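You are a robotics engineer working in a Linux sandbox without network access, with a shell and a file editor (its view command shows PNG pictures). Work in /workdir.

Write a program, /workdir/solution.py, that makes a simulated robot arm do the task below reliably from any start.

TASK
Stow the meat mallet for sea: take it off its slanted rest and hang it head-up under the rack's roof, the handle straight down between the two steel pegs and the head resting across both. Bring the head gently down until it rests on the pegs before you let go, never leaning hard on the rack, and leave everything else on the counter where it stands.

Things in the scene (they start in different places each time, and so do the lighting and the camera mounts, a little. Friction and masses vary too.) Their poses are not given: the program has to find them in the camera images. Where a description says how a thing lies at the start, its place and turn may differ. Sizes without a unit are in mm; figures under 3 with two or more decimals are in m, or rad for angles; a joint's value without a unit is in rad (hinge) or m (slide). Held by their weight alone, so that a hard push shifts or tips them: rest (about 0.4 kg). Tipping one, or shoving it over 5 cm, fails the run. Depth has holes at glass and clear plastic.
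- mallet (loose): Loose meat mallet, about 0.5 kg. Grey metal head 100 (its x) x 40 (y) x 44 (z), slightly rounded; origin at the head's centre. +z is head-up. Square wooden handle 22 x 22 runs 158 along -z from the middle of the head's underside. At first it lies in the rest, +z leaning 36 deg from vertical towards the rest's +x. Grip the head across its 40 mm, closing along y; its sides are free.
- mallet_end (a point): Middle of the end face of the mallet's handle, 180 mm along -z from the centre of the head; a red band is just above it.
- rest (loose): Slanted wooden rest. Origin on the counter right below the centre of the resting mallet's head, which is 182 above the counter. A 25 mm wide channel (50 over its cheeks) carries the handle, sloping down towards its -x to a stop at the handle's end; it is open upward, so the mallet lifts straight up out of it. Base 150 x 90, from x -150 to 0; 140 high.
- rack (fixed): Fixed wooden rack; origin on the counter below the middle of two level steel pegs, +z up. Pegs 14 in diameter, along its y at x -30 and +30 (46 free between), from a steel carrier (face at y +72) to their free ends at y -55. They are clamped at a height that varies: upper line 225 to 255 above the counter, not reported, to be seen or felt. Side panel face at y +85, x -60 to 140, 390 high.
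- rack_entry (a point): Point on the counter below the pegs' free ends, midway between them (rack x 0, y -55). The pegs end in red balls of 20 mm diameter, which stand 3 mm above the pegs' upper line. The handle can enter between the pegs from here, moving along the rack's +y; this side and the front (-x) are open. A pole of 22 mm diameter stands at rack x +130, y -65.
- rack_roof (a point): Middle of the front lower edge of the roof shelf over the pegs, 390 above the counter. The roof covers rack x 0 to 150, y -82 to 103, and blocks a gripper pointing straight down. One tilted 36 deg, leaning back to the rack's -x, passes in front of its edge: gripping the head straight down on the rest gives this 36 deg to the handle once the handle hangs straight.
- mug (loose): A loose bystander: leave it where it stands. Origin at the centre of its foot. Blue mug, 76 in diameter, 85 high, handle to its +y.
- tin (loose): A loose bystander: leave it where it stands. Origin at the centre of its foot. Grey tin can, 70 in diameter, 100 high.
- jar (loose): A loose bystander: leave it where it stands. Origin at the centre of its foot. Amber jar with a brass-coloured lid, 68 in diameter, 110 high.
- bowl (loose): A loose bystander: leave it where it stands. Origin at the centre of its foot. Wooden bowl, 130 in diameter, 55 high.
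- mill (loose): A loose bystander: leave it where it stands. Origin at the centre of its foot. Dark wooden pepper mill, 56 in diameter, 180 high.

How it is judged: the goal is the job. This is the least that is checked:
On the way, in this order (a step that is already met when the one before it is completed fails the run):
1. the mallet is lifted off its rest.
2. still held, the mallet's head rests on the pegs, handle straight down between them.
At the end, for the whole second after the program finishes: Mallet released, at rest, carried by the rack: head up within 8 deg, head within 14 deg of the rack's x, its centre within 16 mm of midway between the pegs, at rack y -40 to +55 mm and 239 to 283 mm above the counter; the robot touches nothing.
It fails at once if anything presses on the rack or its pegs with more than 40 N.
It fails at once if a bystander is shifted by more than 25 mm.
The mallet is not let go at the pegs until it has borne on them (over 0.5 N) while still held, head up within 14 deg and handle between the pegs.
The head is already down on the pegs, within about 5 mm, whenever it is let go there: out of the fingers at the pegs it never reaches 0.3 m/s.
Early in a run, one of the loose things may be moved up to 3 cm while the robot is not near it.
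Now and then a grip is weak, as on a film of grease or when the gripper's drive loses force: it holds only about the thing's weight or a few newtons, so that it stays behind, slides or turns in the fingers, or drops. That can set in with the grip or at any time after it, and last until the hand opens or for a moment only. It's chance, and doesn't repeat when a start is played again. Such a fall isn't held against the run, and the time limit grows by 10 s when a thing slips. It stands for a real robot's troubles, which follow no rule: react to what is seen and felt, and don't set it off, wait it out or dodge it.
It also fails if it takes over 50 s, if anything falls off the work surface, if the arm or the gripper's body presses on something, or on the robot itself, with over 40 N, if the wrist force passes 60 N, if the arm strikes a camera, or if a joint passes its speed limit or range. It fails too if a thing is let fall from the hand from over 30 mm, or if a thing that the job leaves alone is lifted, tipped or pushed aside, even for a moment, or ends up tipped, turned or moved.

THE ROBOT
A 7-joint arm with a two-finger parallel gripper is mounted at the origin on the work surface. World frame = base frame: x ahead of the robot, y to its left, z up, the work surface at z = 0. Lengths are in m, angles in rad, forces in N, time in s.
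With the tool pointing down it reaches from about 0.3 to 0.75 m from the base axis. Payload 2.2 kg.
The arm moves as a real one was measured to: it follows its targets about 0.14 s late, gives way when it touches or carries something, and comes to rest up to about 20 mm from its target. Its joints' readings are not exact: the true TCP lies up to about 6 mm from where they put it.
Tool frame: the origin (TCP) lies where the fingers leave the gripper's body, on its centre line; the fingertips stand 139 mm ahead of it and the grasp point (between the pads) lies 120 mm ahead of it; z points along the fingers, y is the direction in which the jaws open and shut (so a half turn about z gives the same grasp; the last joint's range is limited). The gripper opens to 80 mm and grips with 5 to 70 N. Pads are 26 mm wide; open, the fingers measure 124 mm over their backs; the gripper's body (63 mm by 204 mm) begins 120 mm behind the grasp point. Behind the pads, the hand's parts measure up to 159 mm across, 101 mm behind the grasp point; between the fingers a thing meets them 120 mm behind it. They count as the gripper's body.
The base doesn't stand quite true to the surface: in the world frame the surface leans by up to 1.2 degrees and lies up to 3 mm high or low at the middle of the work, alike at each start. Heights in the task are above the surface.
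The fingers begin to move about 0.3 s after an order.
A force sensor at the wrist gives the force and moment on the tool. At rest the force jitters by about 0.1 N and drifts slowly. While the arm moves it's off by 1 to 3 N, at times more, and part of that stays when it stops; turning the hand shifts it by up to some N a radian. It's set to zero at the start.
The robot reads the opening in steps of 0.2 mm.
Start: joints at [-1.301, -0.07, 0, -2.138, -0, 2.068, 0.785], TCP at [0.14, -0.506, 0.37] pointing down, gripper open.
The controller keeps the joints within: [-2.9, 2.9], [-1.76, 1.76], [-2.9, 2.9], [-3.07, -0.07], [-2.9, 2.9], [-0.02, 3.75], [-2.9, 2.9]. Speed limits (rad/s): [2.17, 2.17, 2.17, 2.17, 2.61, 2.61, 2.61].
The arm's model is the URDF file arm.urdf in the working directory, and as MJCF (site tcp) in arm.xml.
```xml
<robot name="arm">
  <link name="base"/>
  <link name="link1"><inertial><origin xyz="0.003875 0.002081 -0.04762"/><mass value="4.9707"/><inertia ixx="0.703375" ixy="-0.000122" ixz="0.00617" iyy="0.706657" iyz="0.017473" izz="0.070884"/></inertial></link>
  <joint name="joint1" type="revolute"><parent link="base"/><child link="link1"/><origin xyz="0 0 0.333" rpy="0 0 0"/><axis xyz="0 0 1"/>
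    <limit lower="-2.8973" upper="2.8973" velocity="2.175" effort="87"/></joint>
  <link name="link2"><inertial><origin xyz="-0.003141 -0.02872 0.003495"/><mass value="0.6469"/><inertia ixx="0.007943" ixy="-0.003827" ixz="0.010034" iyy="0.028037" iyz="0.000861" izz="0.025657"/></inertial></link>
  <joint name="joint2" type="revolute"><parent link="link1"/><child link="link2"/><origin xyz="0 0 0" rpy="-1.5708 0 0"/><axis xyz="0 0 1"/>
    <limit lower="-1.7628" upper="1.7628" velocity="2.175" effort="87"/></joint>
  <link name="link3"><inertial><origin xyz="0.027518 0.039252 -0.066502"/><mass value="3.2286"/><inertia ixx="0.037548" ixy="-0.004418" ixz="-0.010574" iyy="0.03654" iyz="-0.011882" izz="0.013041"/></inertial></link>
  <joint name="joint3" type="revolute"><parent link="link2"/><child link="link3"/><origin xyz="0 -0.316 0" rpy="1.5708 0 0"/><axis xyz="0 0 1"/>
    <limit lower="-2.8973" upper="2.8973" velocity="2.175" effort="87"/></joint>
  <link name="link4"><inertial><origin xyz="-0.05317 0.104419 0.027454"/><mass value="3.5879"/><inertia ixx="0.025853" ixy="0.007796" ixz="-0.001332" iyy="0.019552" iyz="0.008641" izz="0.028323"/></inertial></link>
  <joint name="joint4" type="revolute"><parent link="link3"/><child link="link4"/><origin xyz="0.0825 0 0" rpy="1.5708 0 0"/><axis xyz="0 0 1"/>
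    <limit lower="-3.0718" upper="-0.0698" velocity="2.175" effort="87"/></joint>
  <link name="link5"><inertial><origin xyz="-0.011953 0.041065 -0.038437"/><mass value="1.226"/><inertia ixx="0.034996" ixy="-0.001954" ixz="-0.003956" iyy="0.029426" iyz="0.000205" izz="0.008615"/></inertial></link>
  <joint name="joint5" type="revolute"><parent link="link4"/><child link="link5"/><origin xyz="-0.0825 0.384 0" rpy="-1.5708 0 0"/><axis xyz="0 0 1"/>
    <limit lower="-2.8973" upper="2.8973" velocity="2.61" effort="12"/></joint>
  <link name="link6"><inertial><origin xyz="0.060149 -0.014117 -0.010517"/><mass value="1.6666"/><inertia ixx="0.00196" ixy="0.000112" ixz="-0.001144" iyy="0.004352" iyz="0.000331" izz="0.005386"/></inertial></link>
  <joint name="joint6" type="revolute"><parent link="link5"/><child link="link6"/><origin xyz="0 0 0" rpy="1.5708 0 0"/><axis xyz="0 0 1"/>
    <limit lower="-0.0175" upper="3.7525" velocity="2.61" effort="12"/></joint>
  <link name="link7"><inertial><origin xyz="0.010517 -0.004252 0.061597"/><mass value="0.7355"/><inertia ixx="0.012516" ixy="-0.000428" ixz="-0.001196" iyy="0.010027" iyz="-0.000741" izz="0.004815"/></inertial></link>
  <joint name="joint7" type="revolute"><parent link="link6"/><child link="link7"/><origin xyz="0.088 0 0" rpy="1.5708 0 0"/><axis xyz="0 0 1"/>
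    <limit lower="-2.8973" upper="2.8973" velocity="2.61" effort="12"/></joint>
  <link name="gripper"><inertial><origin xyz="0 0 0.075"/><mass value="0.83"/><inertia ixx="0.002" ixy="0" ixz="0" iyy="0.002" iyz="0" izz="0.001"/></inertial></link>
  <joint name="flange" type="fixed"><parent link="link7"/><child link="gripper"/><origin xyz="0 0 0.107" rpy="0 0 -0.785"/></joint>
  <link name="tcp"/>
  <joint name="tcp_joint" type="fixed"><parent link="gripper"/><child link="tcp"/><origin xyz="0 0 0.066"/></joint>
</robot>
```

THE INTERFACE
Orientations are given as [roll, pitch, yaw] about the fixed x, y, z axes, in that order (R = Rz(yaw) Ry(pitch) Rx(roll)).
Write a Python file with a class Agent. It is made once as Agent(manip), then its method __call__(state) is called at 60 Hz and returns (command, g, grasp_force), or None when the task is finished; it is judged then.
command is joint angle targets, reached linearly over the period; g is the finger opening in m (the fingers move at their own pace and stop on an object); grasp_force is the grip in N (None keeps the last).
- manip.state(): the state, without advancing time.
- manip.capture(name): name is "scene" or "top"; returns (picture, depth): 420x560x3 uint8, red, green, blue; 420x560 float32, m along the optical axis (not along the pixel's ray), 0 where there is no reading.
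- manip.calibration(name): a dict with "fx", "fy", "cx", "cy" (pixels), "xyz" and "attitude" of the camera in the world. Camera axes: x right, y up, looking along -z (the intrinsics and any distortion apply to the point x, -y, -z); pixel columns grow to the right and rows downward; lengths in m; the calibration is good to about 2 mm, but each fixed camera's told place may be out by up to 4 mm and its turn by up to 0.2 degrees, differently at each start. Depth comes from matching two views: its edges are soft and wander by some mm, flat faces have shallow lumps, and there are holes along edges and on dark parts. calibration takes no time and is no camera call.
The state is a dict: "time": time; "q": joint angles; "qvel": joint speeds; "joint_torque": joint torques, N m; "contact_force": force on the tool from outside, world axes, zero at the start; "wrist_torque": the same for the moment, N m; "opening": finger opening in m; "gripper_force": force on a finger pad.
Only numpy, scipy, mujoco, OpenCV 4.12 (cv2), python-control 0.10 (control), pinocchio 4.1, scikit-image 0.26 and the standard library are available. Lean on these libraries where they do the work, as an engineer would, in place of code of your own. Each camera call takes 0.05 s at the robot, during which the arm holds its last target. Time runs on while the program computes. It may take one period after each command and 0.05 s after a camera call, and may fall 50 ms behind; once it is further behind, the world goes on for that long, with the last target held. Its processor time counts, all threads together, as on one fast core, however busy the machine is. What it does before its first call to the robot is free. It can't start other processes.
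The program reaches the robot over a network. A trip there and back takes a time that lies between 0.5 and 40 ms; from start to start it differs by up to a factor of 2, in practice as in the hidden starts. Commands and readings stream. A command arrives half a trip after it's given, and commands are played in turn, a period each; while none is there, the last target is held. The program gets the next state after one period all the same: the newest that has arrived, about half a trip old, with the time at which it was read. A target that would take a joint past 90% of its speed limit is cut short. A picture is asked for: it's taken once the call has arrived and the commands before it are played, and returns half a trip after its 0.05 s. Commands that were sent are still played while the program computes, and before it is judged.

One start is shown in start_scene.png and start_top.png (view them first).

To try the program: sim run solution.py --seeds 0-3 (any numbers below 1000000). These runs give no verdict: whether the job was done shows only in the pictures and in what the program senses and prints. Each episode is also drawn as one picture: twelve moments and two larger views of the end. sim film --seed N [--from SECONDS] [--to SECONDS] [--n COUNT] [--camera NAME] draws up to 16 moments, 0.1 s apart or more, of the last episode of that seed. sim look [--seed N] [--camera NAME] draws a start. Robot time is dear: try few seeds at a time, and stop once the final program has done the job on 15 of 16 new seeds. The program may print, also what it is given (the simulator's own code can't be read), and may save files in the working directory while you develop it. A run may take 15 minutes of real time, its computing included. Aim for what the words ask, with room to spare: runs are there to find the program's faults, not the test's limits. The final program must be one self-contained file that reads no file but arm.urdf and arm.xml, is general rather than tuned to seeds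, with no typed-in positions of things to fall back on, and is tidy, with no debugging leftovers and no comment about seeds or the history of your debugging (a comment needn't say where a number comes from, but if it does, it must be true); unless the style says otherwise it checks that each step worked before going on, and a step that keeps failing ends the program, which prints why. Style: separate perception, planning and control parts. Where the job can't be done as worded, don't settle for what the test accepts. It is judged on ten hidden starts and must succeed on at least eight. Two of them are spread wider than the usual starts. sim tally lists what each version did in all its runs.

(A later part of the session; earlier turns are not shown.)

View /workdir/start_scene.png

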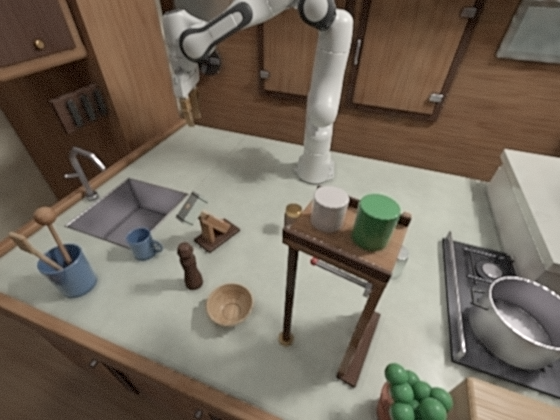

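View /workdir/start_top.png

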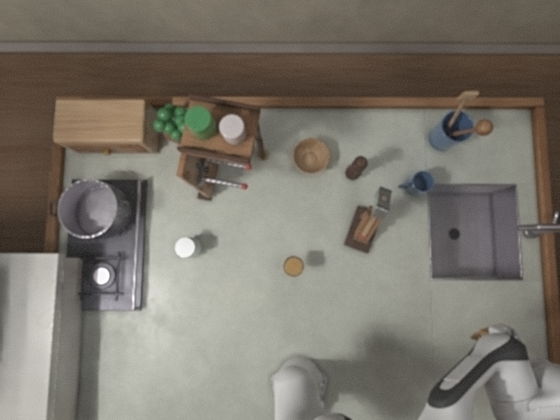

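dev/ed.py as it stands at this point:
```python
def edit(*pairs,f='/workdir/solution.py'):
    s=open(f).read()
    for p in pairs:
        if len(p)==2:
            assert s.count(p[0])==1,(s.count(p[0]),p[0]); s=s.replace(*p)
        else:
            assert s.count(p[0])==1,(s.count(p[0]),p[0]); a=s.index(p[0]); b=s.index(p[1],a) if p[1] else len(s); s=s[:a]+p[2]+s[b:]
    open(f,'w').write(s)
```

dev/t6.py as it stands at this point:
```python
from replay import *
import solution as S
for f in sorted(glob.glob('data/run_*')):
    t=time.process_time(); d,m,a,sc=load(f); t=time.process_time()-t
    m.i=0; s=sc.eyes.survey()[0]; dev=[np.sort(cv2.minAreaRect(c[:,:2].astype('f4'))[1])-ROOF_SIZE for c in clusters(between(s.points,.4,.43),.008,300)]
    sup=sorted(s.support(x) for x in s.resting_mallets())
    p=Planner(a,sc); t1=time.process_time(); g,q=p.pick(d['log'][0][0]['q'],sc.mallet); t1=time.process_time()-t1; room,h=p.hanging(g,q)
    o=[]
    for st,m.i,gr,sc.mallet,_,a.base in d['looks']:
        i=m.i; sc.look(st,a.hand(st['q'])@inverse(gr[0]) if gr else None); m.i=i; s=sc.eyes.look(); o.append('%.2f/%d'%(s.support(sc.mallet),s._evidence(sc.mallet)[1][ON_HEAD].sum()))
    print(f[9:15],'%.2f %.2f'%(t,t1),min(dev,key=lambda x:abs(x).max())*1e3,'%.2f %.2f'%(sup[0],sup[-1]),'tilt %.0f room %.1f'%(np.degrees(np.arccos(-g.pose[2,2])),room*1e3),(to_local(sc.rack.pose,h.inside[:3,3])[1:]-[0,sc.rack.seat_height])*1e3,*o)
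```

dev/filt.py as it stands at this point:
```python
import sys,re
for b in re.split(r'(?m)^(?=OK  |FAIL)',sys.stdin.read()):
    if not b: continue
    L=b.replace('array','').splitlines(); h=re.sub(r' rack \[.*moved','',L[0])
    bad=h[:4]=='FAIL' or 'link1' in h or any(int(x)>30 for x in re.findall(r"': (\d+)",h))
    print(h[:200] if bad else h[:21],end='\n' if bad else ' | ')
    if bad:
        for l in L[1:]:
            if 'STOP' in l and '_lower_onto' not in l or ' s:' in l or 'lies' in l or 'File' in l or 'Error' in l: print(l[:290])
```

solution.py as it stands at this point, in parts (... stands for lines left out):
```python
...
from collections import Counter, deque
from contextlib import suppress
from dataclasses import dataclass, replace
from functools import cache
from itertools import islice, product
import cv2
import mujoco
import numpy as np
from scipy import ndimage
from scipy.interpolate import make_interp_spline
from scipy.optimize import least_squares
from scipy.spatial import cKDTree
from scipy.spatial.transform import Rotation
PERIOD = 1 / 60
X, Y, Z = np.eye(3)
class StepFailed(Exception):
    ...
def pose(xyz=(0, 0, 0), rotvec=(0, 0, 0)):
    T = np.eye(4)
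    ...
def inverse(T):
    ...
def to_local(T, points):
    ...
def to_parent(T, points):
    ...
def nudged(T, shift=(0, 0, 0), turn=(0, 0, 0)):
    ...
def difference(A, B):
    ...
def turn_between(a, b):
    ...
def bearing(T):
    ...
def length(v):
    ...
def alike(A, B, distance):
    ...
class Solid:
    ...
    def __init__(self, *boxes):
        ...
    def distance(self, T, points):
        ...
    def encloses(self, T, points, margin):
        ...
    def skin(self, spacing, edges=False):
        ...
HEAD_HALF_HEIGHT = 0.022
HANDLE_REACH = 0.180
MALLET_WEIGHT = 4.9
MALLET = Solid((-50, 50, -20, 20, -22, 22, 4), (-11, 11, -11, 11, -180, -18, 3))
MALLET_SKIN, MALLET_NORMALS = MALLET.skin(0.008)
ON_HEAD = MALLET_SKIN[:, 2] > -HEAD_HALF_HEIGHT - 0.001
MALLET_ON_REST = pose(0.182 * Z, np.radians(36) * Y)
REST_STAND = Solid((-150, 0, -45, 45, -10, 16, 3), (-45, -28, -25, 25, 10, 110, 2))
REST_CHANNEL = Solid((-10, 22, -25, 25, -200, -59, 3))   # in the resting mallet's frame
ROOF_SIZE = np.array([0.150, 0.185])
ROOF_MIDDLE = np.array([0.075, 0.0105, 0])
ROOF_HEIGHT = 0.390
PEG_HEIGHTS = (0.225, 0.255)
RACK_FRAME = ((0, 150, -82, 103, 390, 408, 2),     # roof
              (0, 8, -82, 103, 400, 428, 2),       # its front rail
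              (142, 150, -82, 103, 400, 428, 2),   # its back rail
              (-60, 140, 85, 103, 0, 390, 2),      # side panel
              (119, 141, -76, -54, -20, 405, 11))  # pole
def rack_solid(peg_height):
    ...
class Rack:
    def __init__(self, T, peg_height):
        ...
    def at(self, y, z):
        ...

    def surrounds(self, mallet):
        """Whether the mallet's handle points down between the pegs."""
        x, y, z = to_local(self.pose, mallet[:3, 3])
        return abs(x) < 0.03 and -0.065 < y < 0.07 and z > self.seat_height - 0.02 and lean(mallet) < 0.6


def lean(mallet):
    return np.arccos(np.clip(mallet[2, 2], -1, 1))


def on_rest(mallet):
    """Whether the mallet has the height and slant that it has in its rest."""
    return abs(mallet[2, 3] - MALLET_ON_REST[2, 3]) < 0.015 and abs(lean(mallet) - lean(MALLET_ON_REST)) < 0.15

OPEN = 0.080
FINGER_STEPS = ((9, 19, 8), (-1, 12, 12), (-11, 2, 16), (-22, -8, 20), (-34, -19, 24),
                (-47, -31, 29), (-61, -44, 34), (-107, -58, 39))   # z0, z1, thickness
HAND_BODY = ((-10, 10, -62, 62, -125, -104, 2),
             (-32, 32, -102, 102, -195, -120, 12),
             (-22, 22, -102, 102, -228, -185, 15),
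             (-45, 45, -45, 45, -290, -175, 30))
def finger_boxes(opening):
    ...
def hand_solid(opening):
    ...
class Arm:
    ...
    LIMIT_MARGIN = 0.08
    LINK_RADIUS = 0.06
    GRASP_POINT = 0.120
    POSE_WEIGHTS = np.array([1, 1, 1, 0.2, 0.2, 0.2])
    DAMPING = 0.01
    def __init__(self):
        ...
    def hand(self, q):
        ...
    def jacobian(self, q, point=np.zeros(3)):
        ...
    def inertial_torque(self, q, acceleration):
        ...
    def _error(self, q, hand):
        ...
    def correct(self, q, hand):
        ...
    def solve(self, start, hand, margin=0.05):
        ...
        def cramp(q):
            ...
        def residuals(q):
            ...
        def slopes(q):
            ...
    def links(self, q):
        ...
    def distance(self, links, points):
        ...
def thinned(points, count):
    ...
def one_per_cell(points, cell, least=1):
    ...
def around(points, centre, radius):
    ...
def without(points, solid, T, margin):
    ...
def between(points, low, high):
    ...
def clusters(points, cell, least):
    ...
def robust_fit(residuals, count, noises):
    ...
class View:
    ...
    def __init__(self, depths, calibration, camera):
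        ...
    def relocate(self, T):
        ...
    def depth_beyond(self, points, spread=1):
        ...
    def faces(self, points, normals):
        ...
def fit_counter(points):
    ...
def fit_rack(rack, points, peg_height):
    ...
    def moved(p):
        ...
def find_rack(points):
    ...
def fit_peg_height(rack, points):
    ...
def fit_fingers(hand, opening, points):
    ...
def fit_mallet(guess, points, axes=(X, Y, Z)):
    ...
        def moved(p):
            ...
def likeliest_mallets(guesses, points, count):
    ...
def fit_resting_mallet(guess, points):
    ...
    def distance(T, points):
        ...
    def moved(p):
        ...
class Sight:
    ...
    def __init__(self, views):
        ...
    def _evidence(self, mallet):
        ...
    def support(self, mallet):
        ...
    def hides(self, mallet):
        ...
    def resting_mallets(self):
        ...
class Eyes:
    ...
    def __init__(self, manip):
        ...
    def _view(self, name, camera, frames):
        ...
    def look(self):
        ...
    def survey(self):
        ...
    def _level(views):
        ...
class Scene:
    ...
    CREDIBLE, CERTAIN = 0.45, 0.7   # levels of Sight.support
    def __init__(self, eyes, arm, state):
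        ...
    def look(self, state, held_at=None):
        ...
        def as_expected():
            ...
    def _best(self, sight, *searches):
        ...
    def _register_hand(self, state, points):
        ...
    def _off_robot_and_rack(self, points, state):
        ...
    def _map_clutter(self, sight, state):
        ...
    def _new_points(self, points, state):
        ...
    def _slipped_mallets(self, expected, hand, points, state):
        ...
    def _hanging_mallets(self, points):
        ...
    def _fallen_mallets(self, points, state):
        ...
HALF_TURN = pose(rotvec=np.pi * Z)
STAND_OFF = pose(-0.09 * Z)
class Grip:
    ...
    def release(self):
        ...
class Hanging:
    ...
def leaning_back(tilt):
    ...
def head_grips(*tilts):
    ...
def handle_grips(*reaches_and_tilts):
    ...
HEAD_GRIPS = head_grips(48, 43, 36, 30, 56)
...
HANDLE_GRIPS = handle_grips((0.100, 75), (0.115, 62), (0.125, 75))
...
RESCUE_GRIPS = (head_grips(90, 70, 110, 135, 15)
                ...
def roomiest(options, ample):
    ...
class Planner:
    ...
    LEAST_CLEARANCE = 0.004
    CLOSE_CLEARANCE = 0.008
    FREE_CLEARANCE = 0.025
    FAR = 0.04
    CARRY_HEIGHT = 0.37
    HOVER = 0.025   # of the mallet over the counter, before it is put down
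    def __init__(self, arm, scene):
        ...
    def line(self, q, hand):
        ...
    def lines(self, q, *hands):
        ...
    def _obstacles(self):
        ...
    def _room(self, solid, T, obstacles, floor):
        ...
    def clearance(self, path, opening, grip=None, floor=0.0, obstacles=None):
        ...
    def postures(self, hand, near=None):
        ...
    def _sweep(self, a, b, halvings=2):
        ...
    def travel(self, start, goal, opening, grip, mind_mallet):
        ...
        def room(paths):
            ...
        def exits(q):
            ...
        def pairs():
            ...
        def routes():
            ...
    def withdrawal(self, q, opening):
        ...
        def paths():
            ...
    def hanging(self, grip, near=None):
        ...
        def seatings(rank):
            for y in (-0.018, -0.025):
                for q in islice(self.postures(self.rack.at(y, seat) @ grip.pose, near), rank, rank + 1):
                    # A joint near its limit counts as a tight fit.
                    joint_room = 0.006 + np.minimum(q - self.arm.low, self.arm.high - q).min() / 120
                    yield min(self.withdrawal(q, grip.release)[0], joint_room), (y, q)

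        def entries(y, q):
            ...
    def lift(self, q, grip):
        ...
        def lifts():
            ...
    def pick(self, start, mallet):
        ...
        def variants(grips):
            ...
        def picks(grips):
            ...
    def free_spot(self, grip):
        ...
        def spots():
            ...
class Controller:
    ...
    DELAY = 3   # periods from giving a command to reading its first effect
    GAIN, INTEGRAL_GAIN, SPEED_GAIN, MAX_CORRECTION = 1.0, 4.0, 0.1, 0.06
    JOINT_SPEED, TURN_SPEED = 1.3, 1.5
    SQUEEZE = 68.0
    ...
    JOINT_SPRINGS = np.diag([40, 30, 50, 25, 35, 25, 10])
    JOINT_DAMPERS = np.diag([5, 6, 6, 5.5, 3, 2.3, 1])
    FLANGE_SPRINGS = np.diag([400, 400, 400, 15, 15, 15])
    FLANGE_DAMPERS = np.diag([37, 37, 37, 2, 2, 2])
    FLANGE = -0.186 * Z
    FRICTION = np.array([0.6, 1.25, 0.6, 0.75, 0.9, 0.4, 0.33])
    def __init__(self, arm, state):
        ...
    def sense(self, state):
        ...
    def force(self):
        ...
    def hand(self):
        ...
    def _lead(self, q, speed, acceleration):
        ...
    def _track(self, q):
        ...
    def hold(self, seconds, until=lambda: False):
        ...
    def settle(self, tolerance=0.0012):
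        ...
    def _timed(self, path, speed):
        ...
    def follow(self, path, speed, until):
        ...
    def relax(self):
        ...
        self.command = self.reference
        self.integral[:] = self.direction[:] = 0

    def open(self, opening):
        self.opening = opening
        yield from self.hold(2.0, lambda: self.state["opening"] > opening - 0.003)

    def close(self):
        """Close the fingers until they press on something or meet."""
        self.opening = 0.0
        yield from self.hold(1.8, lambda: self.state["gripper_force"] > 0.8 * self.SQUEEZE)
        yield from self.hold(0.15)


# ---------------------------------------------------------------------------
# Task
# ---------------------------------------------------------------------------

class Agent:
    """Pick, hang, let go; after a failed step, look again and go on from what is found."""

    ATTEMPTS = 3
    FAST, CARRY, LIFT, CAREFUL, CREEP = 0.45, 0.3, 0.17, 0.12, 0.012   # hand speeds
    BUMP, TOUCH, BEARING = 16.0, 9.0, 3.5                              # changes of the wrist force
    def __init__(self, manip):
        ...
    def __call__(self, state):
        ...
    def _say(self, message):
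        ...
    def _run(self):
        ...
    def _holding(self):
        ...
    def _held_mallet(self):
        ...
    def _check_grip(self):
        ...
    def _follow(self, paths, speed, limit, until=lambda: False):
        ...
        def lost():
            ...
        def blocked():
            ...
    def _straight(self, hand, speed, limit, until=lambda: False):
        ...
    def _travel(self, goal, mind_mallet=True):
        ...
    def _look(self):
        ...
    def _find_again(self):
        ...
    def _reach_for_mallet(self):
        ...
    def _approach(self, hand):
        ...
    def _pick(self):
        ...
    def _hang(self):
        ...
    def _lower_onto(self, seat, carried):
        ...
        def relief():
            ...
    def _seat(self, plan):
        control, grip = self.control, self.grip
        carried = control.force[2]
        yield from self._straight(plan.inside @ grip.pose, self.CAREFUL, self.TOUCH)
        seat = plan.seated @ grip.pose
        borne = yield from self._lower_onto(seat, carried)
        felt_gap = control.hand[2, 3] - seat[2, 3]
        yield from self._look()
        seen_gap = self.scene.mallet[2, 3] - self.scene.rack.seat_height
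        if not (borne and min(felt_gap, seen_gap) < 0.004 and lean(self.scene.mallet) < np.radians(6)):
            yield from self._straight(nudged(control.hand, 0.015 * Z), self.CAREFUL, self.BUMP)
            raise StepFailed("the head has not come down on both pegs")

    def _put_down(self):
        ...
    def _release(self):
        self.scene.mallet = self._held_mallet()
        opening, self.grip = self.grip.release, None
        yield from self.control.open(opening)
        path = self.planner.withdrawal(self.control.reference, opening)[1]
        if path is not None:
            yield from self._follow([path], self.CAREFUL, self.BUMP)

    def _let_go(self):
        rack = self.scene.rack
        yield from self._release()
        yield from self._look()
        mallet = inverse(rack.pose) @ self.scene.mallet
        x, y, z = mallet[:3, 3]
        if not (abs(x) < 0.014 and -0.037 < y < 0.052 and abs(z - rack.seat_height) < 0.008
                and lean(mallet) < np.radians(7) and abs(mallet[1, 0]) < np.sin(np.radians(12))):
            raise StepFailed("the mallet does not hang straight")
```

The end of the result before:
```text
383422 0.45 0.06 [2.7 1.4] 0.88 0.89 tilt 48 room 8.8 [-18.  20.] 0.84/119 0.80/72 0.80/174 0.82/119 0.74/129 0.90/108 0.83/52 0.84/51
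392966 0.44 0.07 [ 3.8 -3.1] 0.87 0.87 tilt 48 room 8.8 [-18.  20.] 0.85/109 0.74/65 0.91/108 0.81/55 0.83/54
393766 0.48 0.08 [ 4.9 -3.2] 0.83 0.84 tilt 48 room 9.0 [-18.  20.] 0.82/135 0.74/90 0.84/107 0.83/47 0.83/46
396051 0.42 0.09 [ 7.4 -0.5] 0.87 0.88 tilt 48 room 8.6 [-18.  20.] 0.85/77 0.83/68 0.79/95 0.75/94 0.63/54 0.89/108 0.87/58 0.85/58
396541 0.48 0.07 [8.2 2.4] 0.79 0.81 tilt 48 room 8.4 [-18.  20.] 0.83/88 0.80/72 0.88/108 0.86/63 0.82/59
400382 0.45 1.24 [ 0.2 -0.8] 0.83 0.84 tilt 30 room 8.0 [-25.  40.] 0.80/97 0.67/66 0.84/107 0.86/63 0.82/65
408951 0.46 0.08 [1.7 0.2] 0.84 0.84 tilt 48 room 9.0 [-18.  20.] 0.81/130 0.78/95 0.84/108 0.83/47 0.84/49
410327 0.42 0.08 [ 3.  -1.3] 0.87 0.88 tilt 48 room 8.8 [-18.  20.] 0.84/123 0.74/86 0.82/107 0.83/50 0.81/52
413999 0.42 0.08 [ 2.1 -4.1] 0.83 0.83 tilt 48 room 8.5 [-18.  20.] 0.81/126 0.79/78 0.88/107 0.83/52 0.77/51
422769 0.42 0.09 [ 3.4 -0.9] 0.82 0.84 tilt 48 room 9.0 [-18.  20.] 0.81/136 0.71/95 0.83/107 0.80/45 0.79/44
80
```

```bash
cd /workdir/dev; python - <<'E'
from ed import edit
edit((".min() / 120",".min() / 60"),
('    def close(self):','# -----','''    def close(self):
        """Close the fingers until they have stopped, on something or on each other."""
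        start, self.opening = self.state["opening"], 0.0
        recent = deque([start], 10)

        def stopped():
            recent.append(self.state["opening"])
            return recent[-1] < start - 0.005 and np.ptp(recent) < 0.0005
        yield from self.hold(2.0, stopped)


'''),
('        felt_gap = control','            yield from self._straight(nudged(control.hand, 0.015','''        felt_gap = control.hand[2, 3] - seat[2, 3]
        yield from self._look()
        mallet = self.scene.mallet
        seen_gap = mallet[2, 3] - rack.seat_height
        if not (borne and min(felt_gap, seen_gap) < 0.004 and rack.carries(mallet)):
'''),
("        control, grip = self.control, self.grip\n","        control, grip, rack = self.control, self.grip, self.scene.rack\n"),
('    def _let_go(self):',None,'''    def _let_go(self):
        yield from self._release()
        yield from self._look()
        if not self.scene.rack.carries(self.scene.mallet):
            raise StepFailed("the mallet does not hang straight")
'''),
('''

def lean(mallet):''','''
    def carries(self, mallet):
        """Whether the mallet hangs straight, its head across both pegs and behind their balls."""
        local = inverse(self.pose) @ mallet
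        x, y, z = local[:3, 3]
        return (abs(x) < 0.014 and -0.036 < y < 0.05 and abs(z - self.seat_height) < 0.007
                and lean(mallet) < np.radians(6.5) and abs(local[1, 0]) < np.sin(np.radians(11)))


def lean(mallet):'''),
)
E
cd ..; python dev/t6.py | grep 400382; cat > dev/hook2.py <<'E'
done=[]
def mv(s):
    if s.d.time>1.2 and not done:
        done.append(1); a=seed*.9; 
        for n in('rest','mallet'):
            i=s.m.jnt_qposadr[s.m.body(n).jntadr[0]]; s.d.qpos[i:i+2]+=.03*np.array([np.cos(a),np.sin(a)]); s.p0[s.m.body(n).id,:2]+=.03*np.array([np.cos(a),np.sin(a)])
w.weak=mv
E
HOOK=dev/hook2.py python dev/mock.py 'range(14)' 1.2 none | sed 's/ rack \[.*moved//'; HOOK=dev/hook.py python dev/mock.py 'range(100,160)' 1 slip > data/out.txt; python dev/filt.py < data/out.txt | grep -v '_hang/\|slipped out' | sed 's/OK   seed [0-9]* T [0-9.]* c*p* *| //g' | cut -c1-200; grep -c ^OK data/out.txt
```

```bash
cd /workdir; sed -n '/^# Planning/,$p' solution.py; wc solution.py; awk 'length>115' solution.py | wc -l; python -m pyflakes solution.py
```

```text
400382 0.45 0.60 [ 0.2 -0.8] 0.83 0.84 tilt 36 room 8.4 [-25.  40.] 0.80/97 0.67/66 0.84/107 0.86/63 0.82/65
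OK   seed 0 T 20.4 cpu 1.2 pos [  2. -15. 247.] rest 0 by 0 v 1.12 {'mallet-rest': 5, 'mallet-rack': 12} 
OK   seed 1 T 18.9 cpu 1.0 pos [ -1. -17. 275.] rest 0 by 0 v 1.11 {'mallet-rest': 6, 'mallet-rack': 9} 
OK   seed 2 T 19.3 cpu 1.0 pos [  3. -17. 250.] rest 0 by 0 v 1.10 {'mallet-rest': 13, 'mallet-rack': 14} 
OK   seed 3 T 19.4 cpu 1.9 pos [  2. -24. 264.] rest 0 by 0 v 1.10 {'mallet-rest': 5, 'mallet-rack': 9} 
OK   seed 4 T 20.4 cpu 1.1 pos [  1. -16. 249.] rest 0 by 0 v 1.10 {'mallet-rest': 6, 'mallet-rack': 6} 
OK   seed 5 T 19.2 cpu 0.9 pos [  0. -18. 256.] rest 0 by 0 v 1.10 {'mallet-rest': 6, 'mallet-rack': 8} 
OK   seed 6 T 19.3 cpu 1.1 pos [  0. -16. 258.] rest 0 by 0 v 1.12 {'mallet-rest': 6, 'mallet-rack': 9} 
OK   seed 7 T 18.7 cpu 1.0 pos [ -0. -19. 254.] rest 0 by 0 v 1.12 {'mallet-rest': 11, 'mallet-rack': 7} 
OK   seed 8 T 19.0 cpu 1.0 pos [  1. -17. 271.] rest 0 by 0 v 1.11 {'mallet-rest': 6, 'mallet-rack': 8} 
OK   seed 9 T 20.8 cpu 1.1 pos [  0. -17. 270.] rest 0 by 0 v 1.11 {'mallet-rest': 10, 'mallet-rack': 10} 
OK   seed 10 T 19.9 cpu 1.1 pos [  1. -18. 251.] rest 0 by 0 v 1.10 {'mallet-rest': 6, 'mallet-rack': 6} 
OK   seed 11 T 20.7 cpu 1.3 pos [  2. -17. 248.] rest 0 by 0 v 1.09 {'mallet-rest': 5, 'mallet-rack': 9} 
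OK   seed 12 T 20.0 cpu 1.2 pos [  1. -17. 252.] rest 0 by 0 v 0.90 {'mallet-rest': 5, 'mallet-rack': 6} 
OK   seed 13 T 19.4 cpu 1.1 pos [  1. -19. 255.] rest 0 by 0 v 1.11 {'mallet-rest': 6, 'mallet-rack': 7} 
FAIL seed 107 T 17.1 cpu 5.7 pos [ 129. -150.   20.] rest 0 by 0 v 1.11 {'mallet-world': 5} slip@3.6 x0.85 99.0s
               lies [0.736 0.077 0.02 ] up [ 0. -1.  0.]
       11.3 s: the mallet lies where no grip can reach it
FAIL seed 119 T 15.5 cpu 2.6 pos [-286. -393.   54.] rest 0 by 5 v 0.78 {'mallet-world': 10, 'by2-rest': 5, 'by2-mallet': 7} slip@3.0 x0.51 99.0s
               lies [ 0.437 -0.159  0.054] up [ 0.97 -0.    0.24]
       13.6 s: the mallet lies where no grip can reach it
FAIL seed 120 T 16.0 cpu 2.0 pos [183. -78.  22.] rest 0 by 0 v 1.10 {'mallet-world': 8} slip@5.7 x0.59 0.6s
               lies [0.829 0.065 0.026] up [ 0.    0.21 -0.98]
       14.1 s: the mallet lies where no grip can reach it
FAIL seed 122 T 18.3 cpu 5.1 pos [ 111. -338.   49.] rest 0 by 82 v 1.16 {'mallet-world': 6, 'by1-mallet': 6, 'by2-by5': 4, 'by2-rest': 3} slip@2.7 x0.88 0.3s
               lies [ 0.745 -0.165  0.049] up [ 0.59  0.79 -0.17]
       10.8 s: the mallet lies where no grip can reach it
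FAIL seed 125 T 15.0 cpu 2.6 pos [   1377.    -880. -279987.] rest 0 by 0 v 0.97 {'mallet-world': 47} slip@1.4 x0.93 99.0s
               lies [ 0.836 -0.118  0.056] up [0.96 0.1  0.27]
       11.5 s: the mallet is not to be seen
FAIL seed 136 T 18.7 cpu 1.8 pos [-29.  30.  20.] rest 0 by 0 v 1.09 {'mallet-world': 5} slip@5.7 x1.02 99.0s
       13.2 s: the hand has met something and backed off
               lies [0.473 0.195 0.02 ] up [ 0. -1.  0.]
       17.3 s: the mallet lies where no grip can reach it
FAIL seed 139 T 13.0 cpu 2.9 pos [ 228. -532.   54.] rest 0 by 0 v 0.75 {'mallet-world': 7} slip@2.3 x0.65 0.2s
               lies [ 0.708 -0.316  0.054] up [ 0.97 -0.01  0.24]
       10.0 s: the mallet lies where no grip can reach it
FAIL seed 140 T 15.1 cpu 1.9 pos [ 242. -151.   22.] rest 0 by 0 v 1.09 {'mallet-world': 5} slip@5.3 x0.63 0.5s
               lies [0.864 0.119 0.022] up [-0.  0. -1.]
       13.2 s: the mallet lies where no grip can reach it
FAIL seed 152 T 38.8 cpu 6.5 pos [  85. -148.   20.] rest 0 by 0 v 1.20 {'mallet-world': 12} slip@6.0 x0.85 0.6s
               lies [0.572 0.032 0.02 ] up [-0. -1.  0.]
              21.1-21.4 _pick/_approach/_straight [0.57  0.078 0.033] [-0.   0.7 -0.7] dq 0.0 STOP [-0.35  0.57  0.21 -1.98  0.8   2.15  1.52] {('mallet', 'world'): ([-0., -0., -7.]), ('link1', 'malle
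       26.3 s: the mallet lies where no grip can reach it
              33.4-33.8 _pick/_approach/_straight [0.57  0.077 0.033] [-0.1  0.7 -0.7] dq 0.0 STOP [-0.35  0.57  0.21 -1.97  0.79  2.15  1.52] {('mallet', 'world'): ([-0., -0., -8.]), ('link1', 'malle
       25.7 s: the grip is not fit to lift the mallet

51
```

```text
# Planning
# ---------------------------------------------------------------------------

HALF_TURN = pose(rotvec=np.pi * Z)
STAND_OFF = pose(-0.09 * Z)


@dataclass(frozen=True)
class Grip:
    pose: np.ndarray   # of the hand, in the mallet's frame
    width: float

    @property
    def release(self):
        """The opening at which the fingers stand well clear of the mallet."""
        return self.width + 0.028


@dataclass(frozen=True)
class Hanging:
    """The joints in front of the pegs' ends, and the mallet's poses from there on."""
    joints: np.ndarray
    outside: np.ndarray
    inside: np.ndarray
    seated: np.ndarray


def leaning_back(tilt):
    """The turn of a hand that points down and leans back to -x by `tilt` degrees."""
    return pose(rotvec=-np.radians(tilt) * Y) @ pose(rotvec=np.pi * X)


def head_grips(*tilts):
    return [Grip(leaning_back(tilt) @ pose(-0.003 * Z), 0.040) for tilt in tilts]


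def handle_grips(*reaches_and_tilts):
    return [Grip(pose(-reach * Z, side * Z) @ leaning_back(tilt) @ pose(-0.008 * Z), 0.022)
            for reach, tilt in reaches_and_tilts for side in (np.pi / 2, 0)]


# Leaning further back than the roof calls for also takes the gripper's wide body
# in front of the side panel.
HEAD_GRIPS = head_grips(48, 43, 36, 30, 56)
# For a mallet that has fallen so that the head's sides can't be reached.
HANDLE_GRIPS = handle_grips((0.100, 75), (0.115, 62), (0.125, 75))
# These don't suit the rack, but serve to move a fallen mallet to a free spot.
RESCUE_GRIPS = (head_grips(90, 70, 110, 135, 15)
                + handle_grips(*product((0.055, 0.085, 0.115, 0.145), (90, 115, 65, 135, 45)), (0.165, 150)))


def roomiest(options, ample):
    """Of (clearance, plan) pairs, the first with ample clearance, or else the clearest."""
    best = (0, None)
    for option in options:
        if option[0] > best[0] + 0.0005:
            best = option
        if best[0] >= ample:
            break
    return best


class Planner:
    """Finds joint paths, as arrays of joint vectors, that keep clear of the scene."""

    LEAST_CLEARANCE = 0.004
    CLOSE_CLEARANCE = 0.008
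    FREE_CLEARANCE = 0.025
    FAR = 0.04
    CARRY_HEIGHT = 0.37
    HOVER = 0.025   # of the mallet over the counter, before it is put down

    def __init__(self, arm, scene):
        self.arm, self.scene, self.rack = arm, scene, scene.rack
        self.rack_points = to_parent(self.rack.pose, self.rack.solid.skin(0.01, edges=True)[0])
        self.blocked_hands = []

    def line(self, q, hand):
        """The path that takes the hand straight to a pose, or None."""
        end = self.arm.solve(q, hand)
        if end is None:
            return None
        start = self.arm.hand(q)
        shift, turn = difference(start, self.arm.hand(end))
        count = int(max(length(shift) / 0.02, length(end - q) / 0.15)) + 3
        path = [q] + [self.arm.correct(q + s * (end - q), nudged(start, s * shift, s * turn))
                      for s in np.linspace(0, 1, count)[1:]]
        if any(step is None for step in path) or np.abs(np.diff(path, axis=0)).max() > 0.3:
            return None
        return np.array(path)

    def lines(self, q, *hands):
        """Straight paths through the poses in turn, or None."""
        paths = []
        for hand in hands:
            paths.append(self.line(q, hand))
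            if paths[-1] is None:
                return None
            q = paths[-1][-1]
        return paths

    def _obstacles(self):
        return np.vstack([self.rack_points, self.scene.clutter])

    def _room(self, solid, T, obstacles, floor):
        """The distance of a solid from the obstacles and from the level `floor`, up to FAR."""
        least = min(self.FAR, to_parent(T, solid.corners)[:, 2].min() - floor)
        return solid.distance(T, obstacles[solid.encloses(T, obstacles, self.FAR)]).min(initial=least)

    def clearance(self, path, opening, grip=None, floor=0.0, obstacles=None):
        """The least distance of robot and load from anything else along a path."""
        obstacles = self._obstacles() if obstacles is None else obstacles
        least = self.FAR
        for q in path:
            hand, links = self.arm.hand(q), self.arm.links(q)
            upper_arm, forearm = links[:2], links[3:]
            nearby = around(obstacles, to_parent(hand, -0.15 * Z), 0.38)
            parts = [(hand_solid(opening), hand)] + ([(MALLET, hand @ inverse(grip.pose))] if grip else [])
            corners = np.vstack([to_parent(T, solid.corners) for solid, T in parts])
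            least = min(self.arm.distance(forearm, around(nearby, forearm[0, 1], 0.3)).min(initial=least),
                        forearm[:, :, 2].min() - self.arm.LINK_RADIUS,
                        self.arm.distance(upper_arm, corners).min() - 0.02,
                        *(self._room(solid, T, nearby, floor) for solid, T in parts))
            if least <= 0:
                break
        return least

    def postures(self, hand, near=None):
        """Joints for a hand pose: like `near` if that is turned much the same way, then with the elbow up."""
        starts = []
        if near is not None and length(difference(self.arm.hand(near), hand)[1]) < 1.4:
            starts.append(near)
        for elbow in (0, 0.8, -0.8):
            q = np.array([bearing(hand) - elbow, -0.2, elbow, -2.2, 0, 2.1, 0])
            start = self.arm.hand(q)
            aimed = nudged(start, turn=turn_between(start[:3, 2], hand[:3, 2]))
            q[6] = difference(aimed, hand)[1] @ hand[:3, 2]
            starts.append(q)
        solutions = (self.arm.solve(q, hand, margin=0.35) for q in starts)
        return (q for q in solutions if q is not None)

    def _sweep(self, a, b, halvings=2):
        """A path from joints a to joints b, bent so that the hand goes fairly straight."""
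        if not halvings:
            return np.linspace(a, b, int(length(b - a) / 0.06) + 2)
        middle, start = (a + b) / 2, self.arm.hand(a)
        shift, turn = difference(start, self.arm.hand(b))
        bent = self.arm.solve(middle, nudged(start, shift / 2, turn / 2))
        if bent is not None and length(bent - middle) < 0.4 * length(b - a):
            middle = bent
        return np.vstack([self._sweep(a, middle, halvings - 1), self._sweep(middle, b, halvings - 1)[1:]])

    def travel(self, start, goal, opening, grip, mind_mallet):
        """Paths from one set of joints to another: direct, or else by way of free space."""
        obstacles = self._obstacles()
        if mind_mallet and grip is None:
            obstacles = np.vstack([obstacles, to_parent(self.scene.mallet, MALLET_SKIN)])

        def room(paths):
            return self.clearance(np.vstack(paths), opening, grip, obstacles=obstacles)

        def exits(q):
            hand = self.arm.hand(q)
            back = hand if grip else hand @ pose(-0.04 * Z)
            up = max(self.CARRY_HEIGHT + 0.03 - back[2, 3], 0.03) * Z
            front, side = -0.12 * self.rack.pose[:3, 0], -0.12 * self.rack.pose[:3, 1]
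            yield room([q]), [q[None]]
            for shift in (up / 2, up, up + side, up + front, up + side + front + 0.1 * Z):
                paths = self.lines(q, nudged(back, shift))
                if paths:
                    yield room(paths), paths

        def pairs():
            yield ends
            detours = sorted(product(exits(start), exits(goal)), key=lambda p: len(np.vstack(p[0][1] + p[1][1])))
            yield from detours[1:]

        def routes():
            for (out_room, out), (in_room, into) in pairs():
                if min(out_room, in_room) > 0:
                    sweep = self._sweep(out[0][-1], into[0][-1])
                    yield min(out_room, in_room, room([sweep])), [out[0], sweep, into[0][::-1]]
        ends = next(exits(start)), next(exits(goal))
        route = roomiest(routes(), min(self.FREE_CLEARANCE, 0.8 * ends[0][0], 0.8 * ends[1][0]))[1]
        if route is None:
            raise StepFailed("there is no clear way for the arm")
        return route

    def withdrawal(self, q, opening):
        """(clearance, path) that takes the open fingers back from a hanging mallet."""
        def paths():
            hand = self.arm.hand(q)
            for back, up in ((0.06, 0), (0.035, 0.025), (0.02, 0.01)):
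                path = self.line(q, nudged(hand @ pose(-back * Z), up * Z))
                if path is not None:
                    yield self.clearance(path, opening, floor=-0.01), path
        return roomiest(paths(), self.clearance([q], opening, floor=-0.01) - 0.002)

    def hanging(self, grip, near=None):
        """(clearance, Hanging) that brings the handle in between the pegs with this grip."""
        seat = self.rack.seat_height

        def seatings(rank):
            for y in (-0.018, -0.025):
                for q in islice(self.postures(self.rack.at(y, seat) @ grip.pose, near), rank, rank + 1):
                    # A joint near its limit counts as a tight fit.
                    joint_room = 0.006 + np.minimum(q - self.arm.low, self.arm.high - q).min() / 60
                    yield min(self.withdrawal(q, grip.release)[0], joint_room), (y, q)

        def entries(y, q):
            clutter = cKDTree(self.scene.clutter)
            for entry, rise in product((-0.15, -0.11), (0.02, 0.04, 0.06, 0.08)):
                outside, inside = self.rack.at(entry, seat + rise), self.rack.at(y, seat + rise)
                paths = self.lines(q, inside @ grip.pose, outside @ grip.pose)
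                if paths:
                    # The handle's end gives bystanders a wider berth than the hand gives the rack.
                    handle_ends = np.linspace(outside[:3, 3], inside[:3, 3], 15) - HANDLE_REACH * Z
                    room = min(clutter.query(handle_ends)[0].min() / 3, self.clearance(paths[1], grip.width, grip))
                    yield room, Hanging(paths[1][-1], outside, inside, self.rack.at(y, seat))
        for rank in range(3):
            seat_room, seating = roomiest(seatings(rank), self.CLOSE_CLEARANCE)
            entry_room, plan = roomiest(entries(*seating) if seating else [], self.CLOSE_CLEARANCE)
            if plan:
                break
        return min(seat_room, entry_room), plan

    def lift(self, q, grip):
        """Paths that lift the mallet: straight up, or if it has fallen under something, aside first."""
        hand = self.arm.hand(q)
        mallet = hand @ inverse(grip.pose)
        up = np.clip(self.CARRY_HEIGHT - hand[2, 3], 0.1, 0.19) * Z
        if on_rest(mallet):
            return self.lines(q, nudged(hand, up))
        eased = nudged(hand, 0.012 * Z)
        if self.rack.surrounds(mallet):
            return self.lines(q, eased)

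        def lifts():
            for step, heading in [(0, 0), *product((0.07, 0.16), np.radians(range(0, 360, 45)))]:
                aside = step * np.array([np.cos(heading), np.sin(heading), 0])
                paths = self.lines(q, eased, nudged(eased, aside), nudged(hand, aside + up))
                if paths:
                    room = self.clearance(np.vstack(paths[1:]), grip.width, grip, floor=-0.01)
                    yield room, paths if step else [np.vstack(paths)]
        return roomiest(lifts(), self.LEAST_CLEARANCE)[1]

    def pick(self, start, mallet):
        """A grip for the mallet as it lies, if possible one to hang it with, and the joints to start from."""
        now, obstacles = self.arm.hand(start), self._obstacles()
        jaws = nudged(now, turn=(bearing(mallet) - bearing(now)) * Z)[:3, 1]

        def variants(grips):
            """Mallet and hand each look the same after a half turn; the shorter wrist turn comes first."""
            for grip, twin in product(grips, (mallet, mallet @ HALF_TURN)):
                for T in sorted((grip.pose, grip.pose @ HALF_TURN), key=lambda T: -(twin @ T)[:3, 1] @ jaws):
                    yield replace(grip, pose=T), twin @ T

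        def picks(grips):
            for grip, hand in variants(grips):
                if (hand[2, 2] > -0.45 or any(alike(hand, blocked, 0.015) for blocked in self.blocked_hands)
                        or self._room(hand_solid(grip.release), hand, obstacles, -0.008) < self.LEAST_CLEARANCE):
                    continue
                q = next(self.postures(hand), None)
                approach = None if q is None else self.line(q, hand @ STAND_OFF)
                room = 0 if approach is None else self.clearance(approach, grip.release, floor=-0.008)
                if room > self.LEAST_CLEARANCE and grips is not RESCUE_GRIPS:
                    room = min(room, self.hanging(grip, q)[0])
                if room > self.LEAST_CLEARANCE and self.lift(q, grip):
                    yield room, (grip, approach[-1])
        for grips in (HEAD_GRIPS, HANDLE_GRIPS, RESCUE_GRIPS):
            choice = roomiest(picks(grips), self.CLOSE_CLEARANCE)[1]
            if choice:
                return choice
        raise StepFailed("the mallet lies where no grip can reach it")

    def free_spot(self, grip):
        """Joints that hold the mallet level, a little above a free spot on the counter."""
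        def spots():
            levels = [pose(rotvec=np.pi / 2 * Y) @ pose(rotvec=quarter * np.pi / 2 * Z) for quarter in range(4)]
            level = min(levels, key=lambda T: (T @ grip.pose)[2, 2])
            for reach, heading, yaw in product((0.5, 0.43, 0.58, 0.36), (-0.3, 0, -0.6, -0.9, 0.3, -1.2),
                                               np.radians((0, 90, -90, 180, 45, -45))):
                mallet = pose(rotvec=heading * Z) @ pose((reach, 0, 0), yaw * Z) @ level
                mallet = nudged(mallet, (self.HOVER - to_parent(mallet, MALLET.corners)[:, 2].min()) * Z)
                middle = to_parent(mallet, -0.05 * Z)[:2]
                if (len(around(self.scene.pits, middle, 0.15))
                        or self._room(MALLET, mallet, self._obstacles(), -self.FAR) < self.FAR):
                    continue
                for q in islice(self.postures(mallet @ grip.pose), 1):
                    descent = self.line(q, nudged(mallet @ grip.pose, -self.HOVER * Z))
                    yield 0 if descent is None else self.clearance(descent, OPEN, floor=-0.03), q
        q = roomiest(spots(), self.FREE_CLEARANCE)[1]
        if q is None:
            raise StepFailed("there is no free spot to put the mallet down for a better grip")
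        return q


# ---------------------------------------------------------------------------
# Control
# ---------------------------------------------------------------------------

class Controller:
    """Follows joint paths on the soft, sticky arm. Its generators yield robot commands."""

    DELAY = 3   # periods from giving a command to reading its first effect
    GAIN, INTEGRAL_GAIN, SPEED_GAIN, MAX_CORRECTION = 1.0, 4.0, 0.1, 0.06
    JOINT_SPEED, TURN_SPEED = 1.3, 1.5
    SQUEEZE = 68.0
    # A model of the arm's springs, dampers and dry friction, for feed-forward.
< truncated lines 310-343 >
...self.FLANGE)
        torque = (self.arm.inertial_torque(q, acceleration) + self.FRICTION * self.direction
                  + (self.JOINT_DAMPERS + J.T @ self.FLANGE_DAMPERS @ J) @ speed)
        if self.opening == 0 and self.state["opening"] > 0.01:
            torque += MALLET_WEIGHT * self.arm.jacobian(q)[2]
        return np.linalg.solve(self.JOINT_SPRINGS + J.T @ self.FLANGE_SPRINGS @ J, torque)

    def _track(self, q):
        """One period of tracking: feed-forward, and PID feedback on the joints."""
        self.reference = q
        self.references.append(q)
        speeds = np.diff(self.references, axis=0) / PERIOD
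        lead = self._lead(q, speeds[-1], (speeds[-1] - speeds[-2]) / PERIOD)
        error = self.references[0] - self.state["q"]
        limit = self.MAX_CORRECTION
        self.integral = np.clip(self.integral + self.INTEGRAL_GAIN * PERIOD * error, -limit, limit)
        correction = self.GAIN * error + self.integral + self.SPEED_GAIN * (speeds[0] - self.state["qvel"])
        self.command = np.clip(q + lead + np.clip(correction, -limit, limit),
                               self.arm.low - 0.05, self.arm.high + 0.05)
        return self.command, self.opening, self.SQUEEZE

    def hold(self, seconds, until=lambda: False):
        """Keep the last command, so that the arm stays soft. Returns whether `until` was met."""
        for _ in range(round(seconds / PERIOD)):
            yield self.command, self.opening, self.SQUEEZE
            if until():
                return True
        return False

    def settle(self, tolerance=0.0012):
        """Let the feedback close what is left of the error."""
        goal = self.arm.hand(self.reference)
        for _ in range(30):
            shift, turn = difference(self.hand, goal)
            if length(shift) < tolerance and length(turn) < 6 * tolerance and length(self.state["qvel"]) < 0.03:
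                return
            yield self._track(self.reference)

    def _timed(self, path, speed):
        """The path sampled once a period, with a smooth start and stop."""
        hands = [self.arm.hand(q) for q in path]
        moves = np.linalg.norm([difference(a, b) for a, b in zip(hands, hands[1:])], axis=2)
        joint_moves = np.abs(np.diff(path, axis=0)).max(1)
        durations = np.max([moves[:, 0] / speed, moves[:, 1] / self.TURN_SPEED,
                            joint_moves / min(self.JOINT_SPEED, 0.2 + 3 * speed)], axis=0)
        times = np.r_[0, np.cumsum(durations + 1e-6)]
        samples = make_interp_spline(times, path, k=1)(np.linspace(0, times[-1], int(times[-1] / PERIOD) + 2))
        window = np.hanning(int(min(14 + 100 * speed, 42)))
        padded = np.pad(samples, ((len(window) - 1, len(window) + self.DELAY), (0, 0)), mode="edge")
        return np.apply_along_axis(np.convolve, 0, padded, window / window.sum(), "valid")

    def follow(self, path, speed, until):
        """Follow a path at a hand speed. Stops, and returns True, as soon as `until` is met."""
        if np.ptp(path, axis=0).max() < 0.002:
            return False
        for q in self._timed(path, speed):
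            if until():
                self.reference = np.clip(self.state["q"], self.arm.low, self.arm.high)
                self.references.extend([self.reference] * (self.DELAY + 1))
                return True
            yield self._track(q)
        return False

    def relax(self):
        """Stop pushing on after a move was cut short."""
        self.command = self.reference
        self.integral[:] = self.direction[:] = 0

    def open(self, opening):
        self.opening = opening
        yield from self.hold(2.0, lambda: self.state["opening"] > opening - 0.003)

    def close(self):
        """Close the fingers until they have stopped, on something or on each other."""
        start, self.opening = self.state["opening"], 0.0
        recent = deque([start], 10)

        def stopped():
            recent.append(self.state["opening"])
            return recent[-1] < start - 0.005 and np.ptp(recent) < 0.0005
        yield from self.hold(2.0, stopped)


# ---------------------------------------------------------------------------
# Task
# ---------------------------------------------------------------------------

class Agent:
    """Pick, hang, let go; after a failed step, look again and go on from what is found."""

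    ATTEMPTS = 3
    FAST, CARRY, LIFT, CAREFUL, CREEP = 0.45, 0.3, 0.17, 0.12, 0.012   # hand speeds
    BUMP, TOUCH, BEARING = 16.0, 9.0, 3.5                              # changes of the wrist force

    def __init__(self, manip):
        self.arm = Arm()
        self.eyes = Eyes(manip)
        self.control = Controller(self.arm, manip.state())
        self.lookout = self.control.reference
        self.scene = self.planner = self.grip = None
        self.steps = self._run()

    def __call__(self, state):
        self.control.sense(state)
        return next(self.steps, None)

    def _say(self, message):
        print(f"{self.control.state['time']:5.1f} s: {message}")

    def _run(self):
        failures = Counter()
        while True:
            try:
                if self.scene is None:
                    self.scene = Scene(self.eyes, self.arm, self.control.state)
                    self.planner = Planner(self.arm, self.scene)
                elif not self._holding():
                    yield from self._find_again()
                if not self._holding():
                    yield from self._pick()
                yield from self._hang()
                yield from self._let_go()
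            except StepFailed as failure:
                failures[str(failure)] += 1
                if failures[str(failure)] == self.ATTEMPTS:
                    self._say(f"giving up: {failure}")
                    return
                self._say(failure)
                yield from self.control.hold(0.2)
            else:
                self._say("the mallet hangs on the pegs")
                return

    # Moving and looking

    def _holding(self):
        return self.grip is not None and self.control.state["opening"] > self.grip.width - 0.010

    def _held_mallet(self):
        return self.control.hand @ inverse(self.grip.pose)

    def _check_grip(self):
        if self.grip is not None and not self._holding():
            self.scene.mallet = self._held_mallet()
            raise StepFailed("the mallet has slipped out of the fingers")

    def _follow(self, paths, speed, limit, until=lambda: False):
        """Follow paths, minding the grip and the wrist force. Returns whether `until` was met."""
        if paths is None:
            raise StepFailed("the arm can't make the move")
        control = self.control

        def lost():
            return self.grip is not None and not self._holding()

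        def blocked():
            return length(control.force - free_force) > limit
        for path in paths:
            free_force = control.force
            if not (yield from control.follow(path, speed, lambda: lost() or blocked() or until())):
                continue
            if until() and not lost():
                return True
            control.relax()
            self._check_grip()
            reached = np.linalg.norm(path - control.reference, axis=1).argmin()
            back = np.vstack([control.reference, path[:max(reached, 1)][::-1][:5]])
            yield from control.follow(back, self.CAREFUL, lambda: False)
            raise StepFailed("the hand has met something and backed off")
        return False

    def _straight(self, hand, speed, limit, until=lambda: False):
        return (yield from self._follow(self.planner.lines(self.control.reference, hand), speed, limit, until))

    def _travel(self, goal, mind_mallet=True):
        opening = self.grip.width if self.grip else self.control.opening
        paths = self.planner.travel(self.control.reference, goal, opening, self.grip, mind_mallet)
        yield from self._follow(paths, self.CARRY if self.grip else self.FAST, self.BUMP)

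    def _look(self):
        """Update the scene and, with the mallet in hand, the grip. Returns whether the mallet was seen."""
        control = self.control
        yield from control.hold(0.4, lambda: length(control.state["qvel"]) < 0.03)
        self._check_grip()
        seen = self.scene.look(control.state, self._held_mallet() if self.grip else None)
        if self.grip:
            self.grip = replace(self.grip, pose=inverse(self.scene.mallet) @ control.hand)
        yield from control.hold(4 * PERIOD)
        self._check_grip()
        return seen

    # Steps

    def _find_again(self):
        """Open the hand and find the mallet, if need be with the arm out of the way."""
        if self.grip:
            opening, self.grip = self.grip.release, None
            yield from self.control.open(opening)
        with suppress(StepFailed):
            if (yield from self._look()):
                return
        yield from self._travel(self.lookout, mind_mallet=False)
        yield from self._look()

    def _reach_for_mallet(self):
        """Stand off from the mallet, which may move meanwhile. Returns the grip and its hand pose."""
        for _ in range(3):
            grip, joints = self.planner.pick(self.control.reference, self.scene.mallet)
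            self.control.opening = grip.release
            yield from self._travel(joints)
            yield from self._look()
            for twin in (pose(), HALF_TURN):
                hand = self.scene.mallet @ twin @ grip.pose
                if alike(self.control.hand, hand @ STAND_OFF, 0.025):
                    return grip, hand
        raise StepFailed("the mallet does not keep still")

    def _approach(self, hand):
        """Bring the fingers around the mallet; close to the counter, feel the last of the way."""
        control = self.control
        low = hand[2, 3] < 0.04
        first_stop = nudged(hand, 0.008 * low * Z)
        paths = self.planner.lines(control.reference, first_stop @ pose(-0.075 * Z), first_stop)
        speed = self.CAREFUL if on_rest(self.scene.mallet) else self.CAREFUL / 2
        try:
            yield from self._follow(paths and [np.vstack(paths)], speed, self.TOUCH)
        except StepFailed:
            self.planner.blocked_hands += [hand, hand @ HALF_TURN]
            raise
        free = control.force[2]
        if low and (yield from self._straight(hand, self.CREEP, self.TOUCH,
                                              lambda: control.force[2] > free + self.BEARING)):
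            yield from self._straight(nudged(control.hand, 0.002 * Z), 2 * self.CREEP, self.BUMP)
        yield from control.settle()

    def _pick(self):
        control = self.control
        grip, hand = yield from self._reach_for_mallet()
        yield from self._approach(hand)
        lift = self.planner.lift(control.reference, grip)
        yield from control.close()
        width, pressure = control.state["opening"], control.state["gripper_force"]
        if lift is None or abs(width - grip.width) > 0.006 or pressure < control.SQUEEZE / 2:
            yield from control.open(grip.release)
            yield from self._straight(hand @ STAND_OFF, self.CAREFUL, self.BUMP)
            raise StepFailed("the grip is not fit to lift the mallet")
        self.grip = grip
        yield from self._follow(lift, self.LIFT, self.BUMP)

    def _hang(self):
        """Bring the handle in between the pegs and the head down onto them."""
        control, rack = self.control, self.scene.rack
        for _ in range(5):
            yield from self._look()
            room, plan = self.planner.hanging(self.grip, control.reference)
            between_pegs = rack.surrounds(self.scene.mallet)
            at_entry = plan is not None and alike(self.scene.mallet, plan.outside, 0.045)
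            if plan is None or (room < self.planner.LEAST_CLEARANCE and not (between_pegs or at_entry)):
                if between_pegs:
                    yield from self._straight(nudged(control.hand, -0.13 * rack.pose[:3, 1]), self.CAREFUL, self.TOUCH)
                yield from self._put_down()
                raise StepFailed("this grip does not suit the rack, so the mallet was put down")
            if at_entry:
                yield from self._straight(plan.outside @ self.grip.pose, self.CAREFUL, self.TOUCH)
                yield from control.settle()
            elif not between_pegs:
                yield from self._travel(plan.joints)
                continue
            yield from self._seat(plan)
            return
        raise StepFailed("the mallet keeps shifting in the fingers")

    def _lower_onto(self, seat, carried):
        """Lower to about a hand pose, until the `carried` wrist force eases. Returns whether it has."""
        def relief():
            return self.control.force[2] - carried
        for height, speed in ((0.008, 3 * self.CREEP), (-0.012, self.CREEP)):
            if (yield from self._straight(nudged(seat, height * Z), speed, self.TOUCH,
                                          lambda: relief() > self.BEARING)):
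                yield from self.control.hold(0.2)
                if relief() > self.BEARING / 2:
                    return True
        return False

    def _seat(self, plan):
        control, grip, rack = self.control, self.grip, self.scene.rack
        carried = control.force[2]
        yield from self._straight(plan.inside @ grip.pose, self.CAREFUL, self.TOUCH)
        seat = plan.seated @ grip.pose
        borne = yield from self._lower_onto(seat, carried)
        felt_gap = control.hand[2, 3] - seat[2, 3]
        yield from self._look()
        mallet = self.scene.mallet
        seen_gap = mallet[2, 3] - rack.seat_height
        if not (borne and min(felt_gap, seen_gap) < 0.004 and rack.carries(mallet)):
            yield from self._straight(nudged(control.hand, 0.015 * Z), self.CAREFUL, self.BUMP)
            raise StepFailed("the head has not come down on both pegs")

    def _put_down(self):
        control = self.control
        yield from self._travel(self.planner.free_spot(self.grip))
        yield from control.settle()
        carried, above = control.force[2], control.hand
        if not (yield from self._lower_onto(nudged(above, -self.planner.HOVER * Z), carried)):
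            raise StepFailed("the mallet has not met the counter")
        yield from self._release()

    def _release(self):
        self.scene.mallet = self._held_mallet()
        opening, self.grip = self.grip.release, None
        yield from self.control.open(opening)
        path = self.planner.withdrawal(self.control.reference, opening)[1]
        if path is not None:
            yield from self._follow([path], self.CAREFUL, self.BUMP)

    def _let_go(self):
        yield from self._release()
        yield from self._look()
        if not self.scene.rack.carries(self.scene.mallet):
            raise StepFailed("the mallet does not hang straight")
 1319  6702 60281 solution.py
1
```

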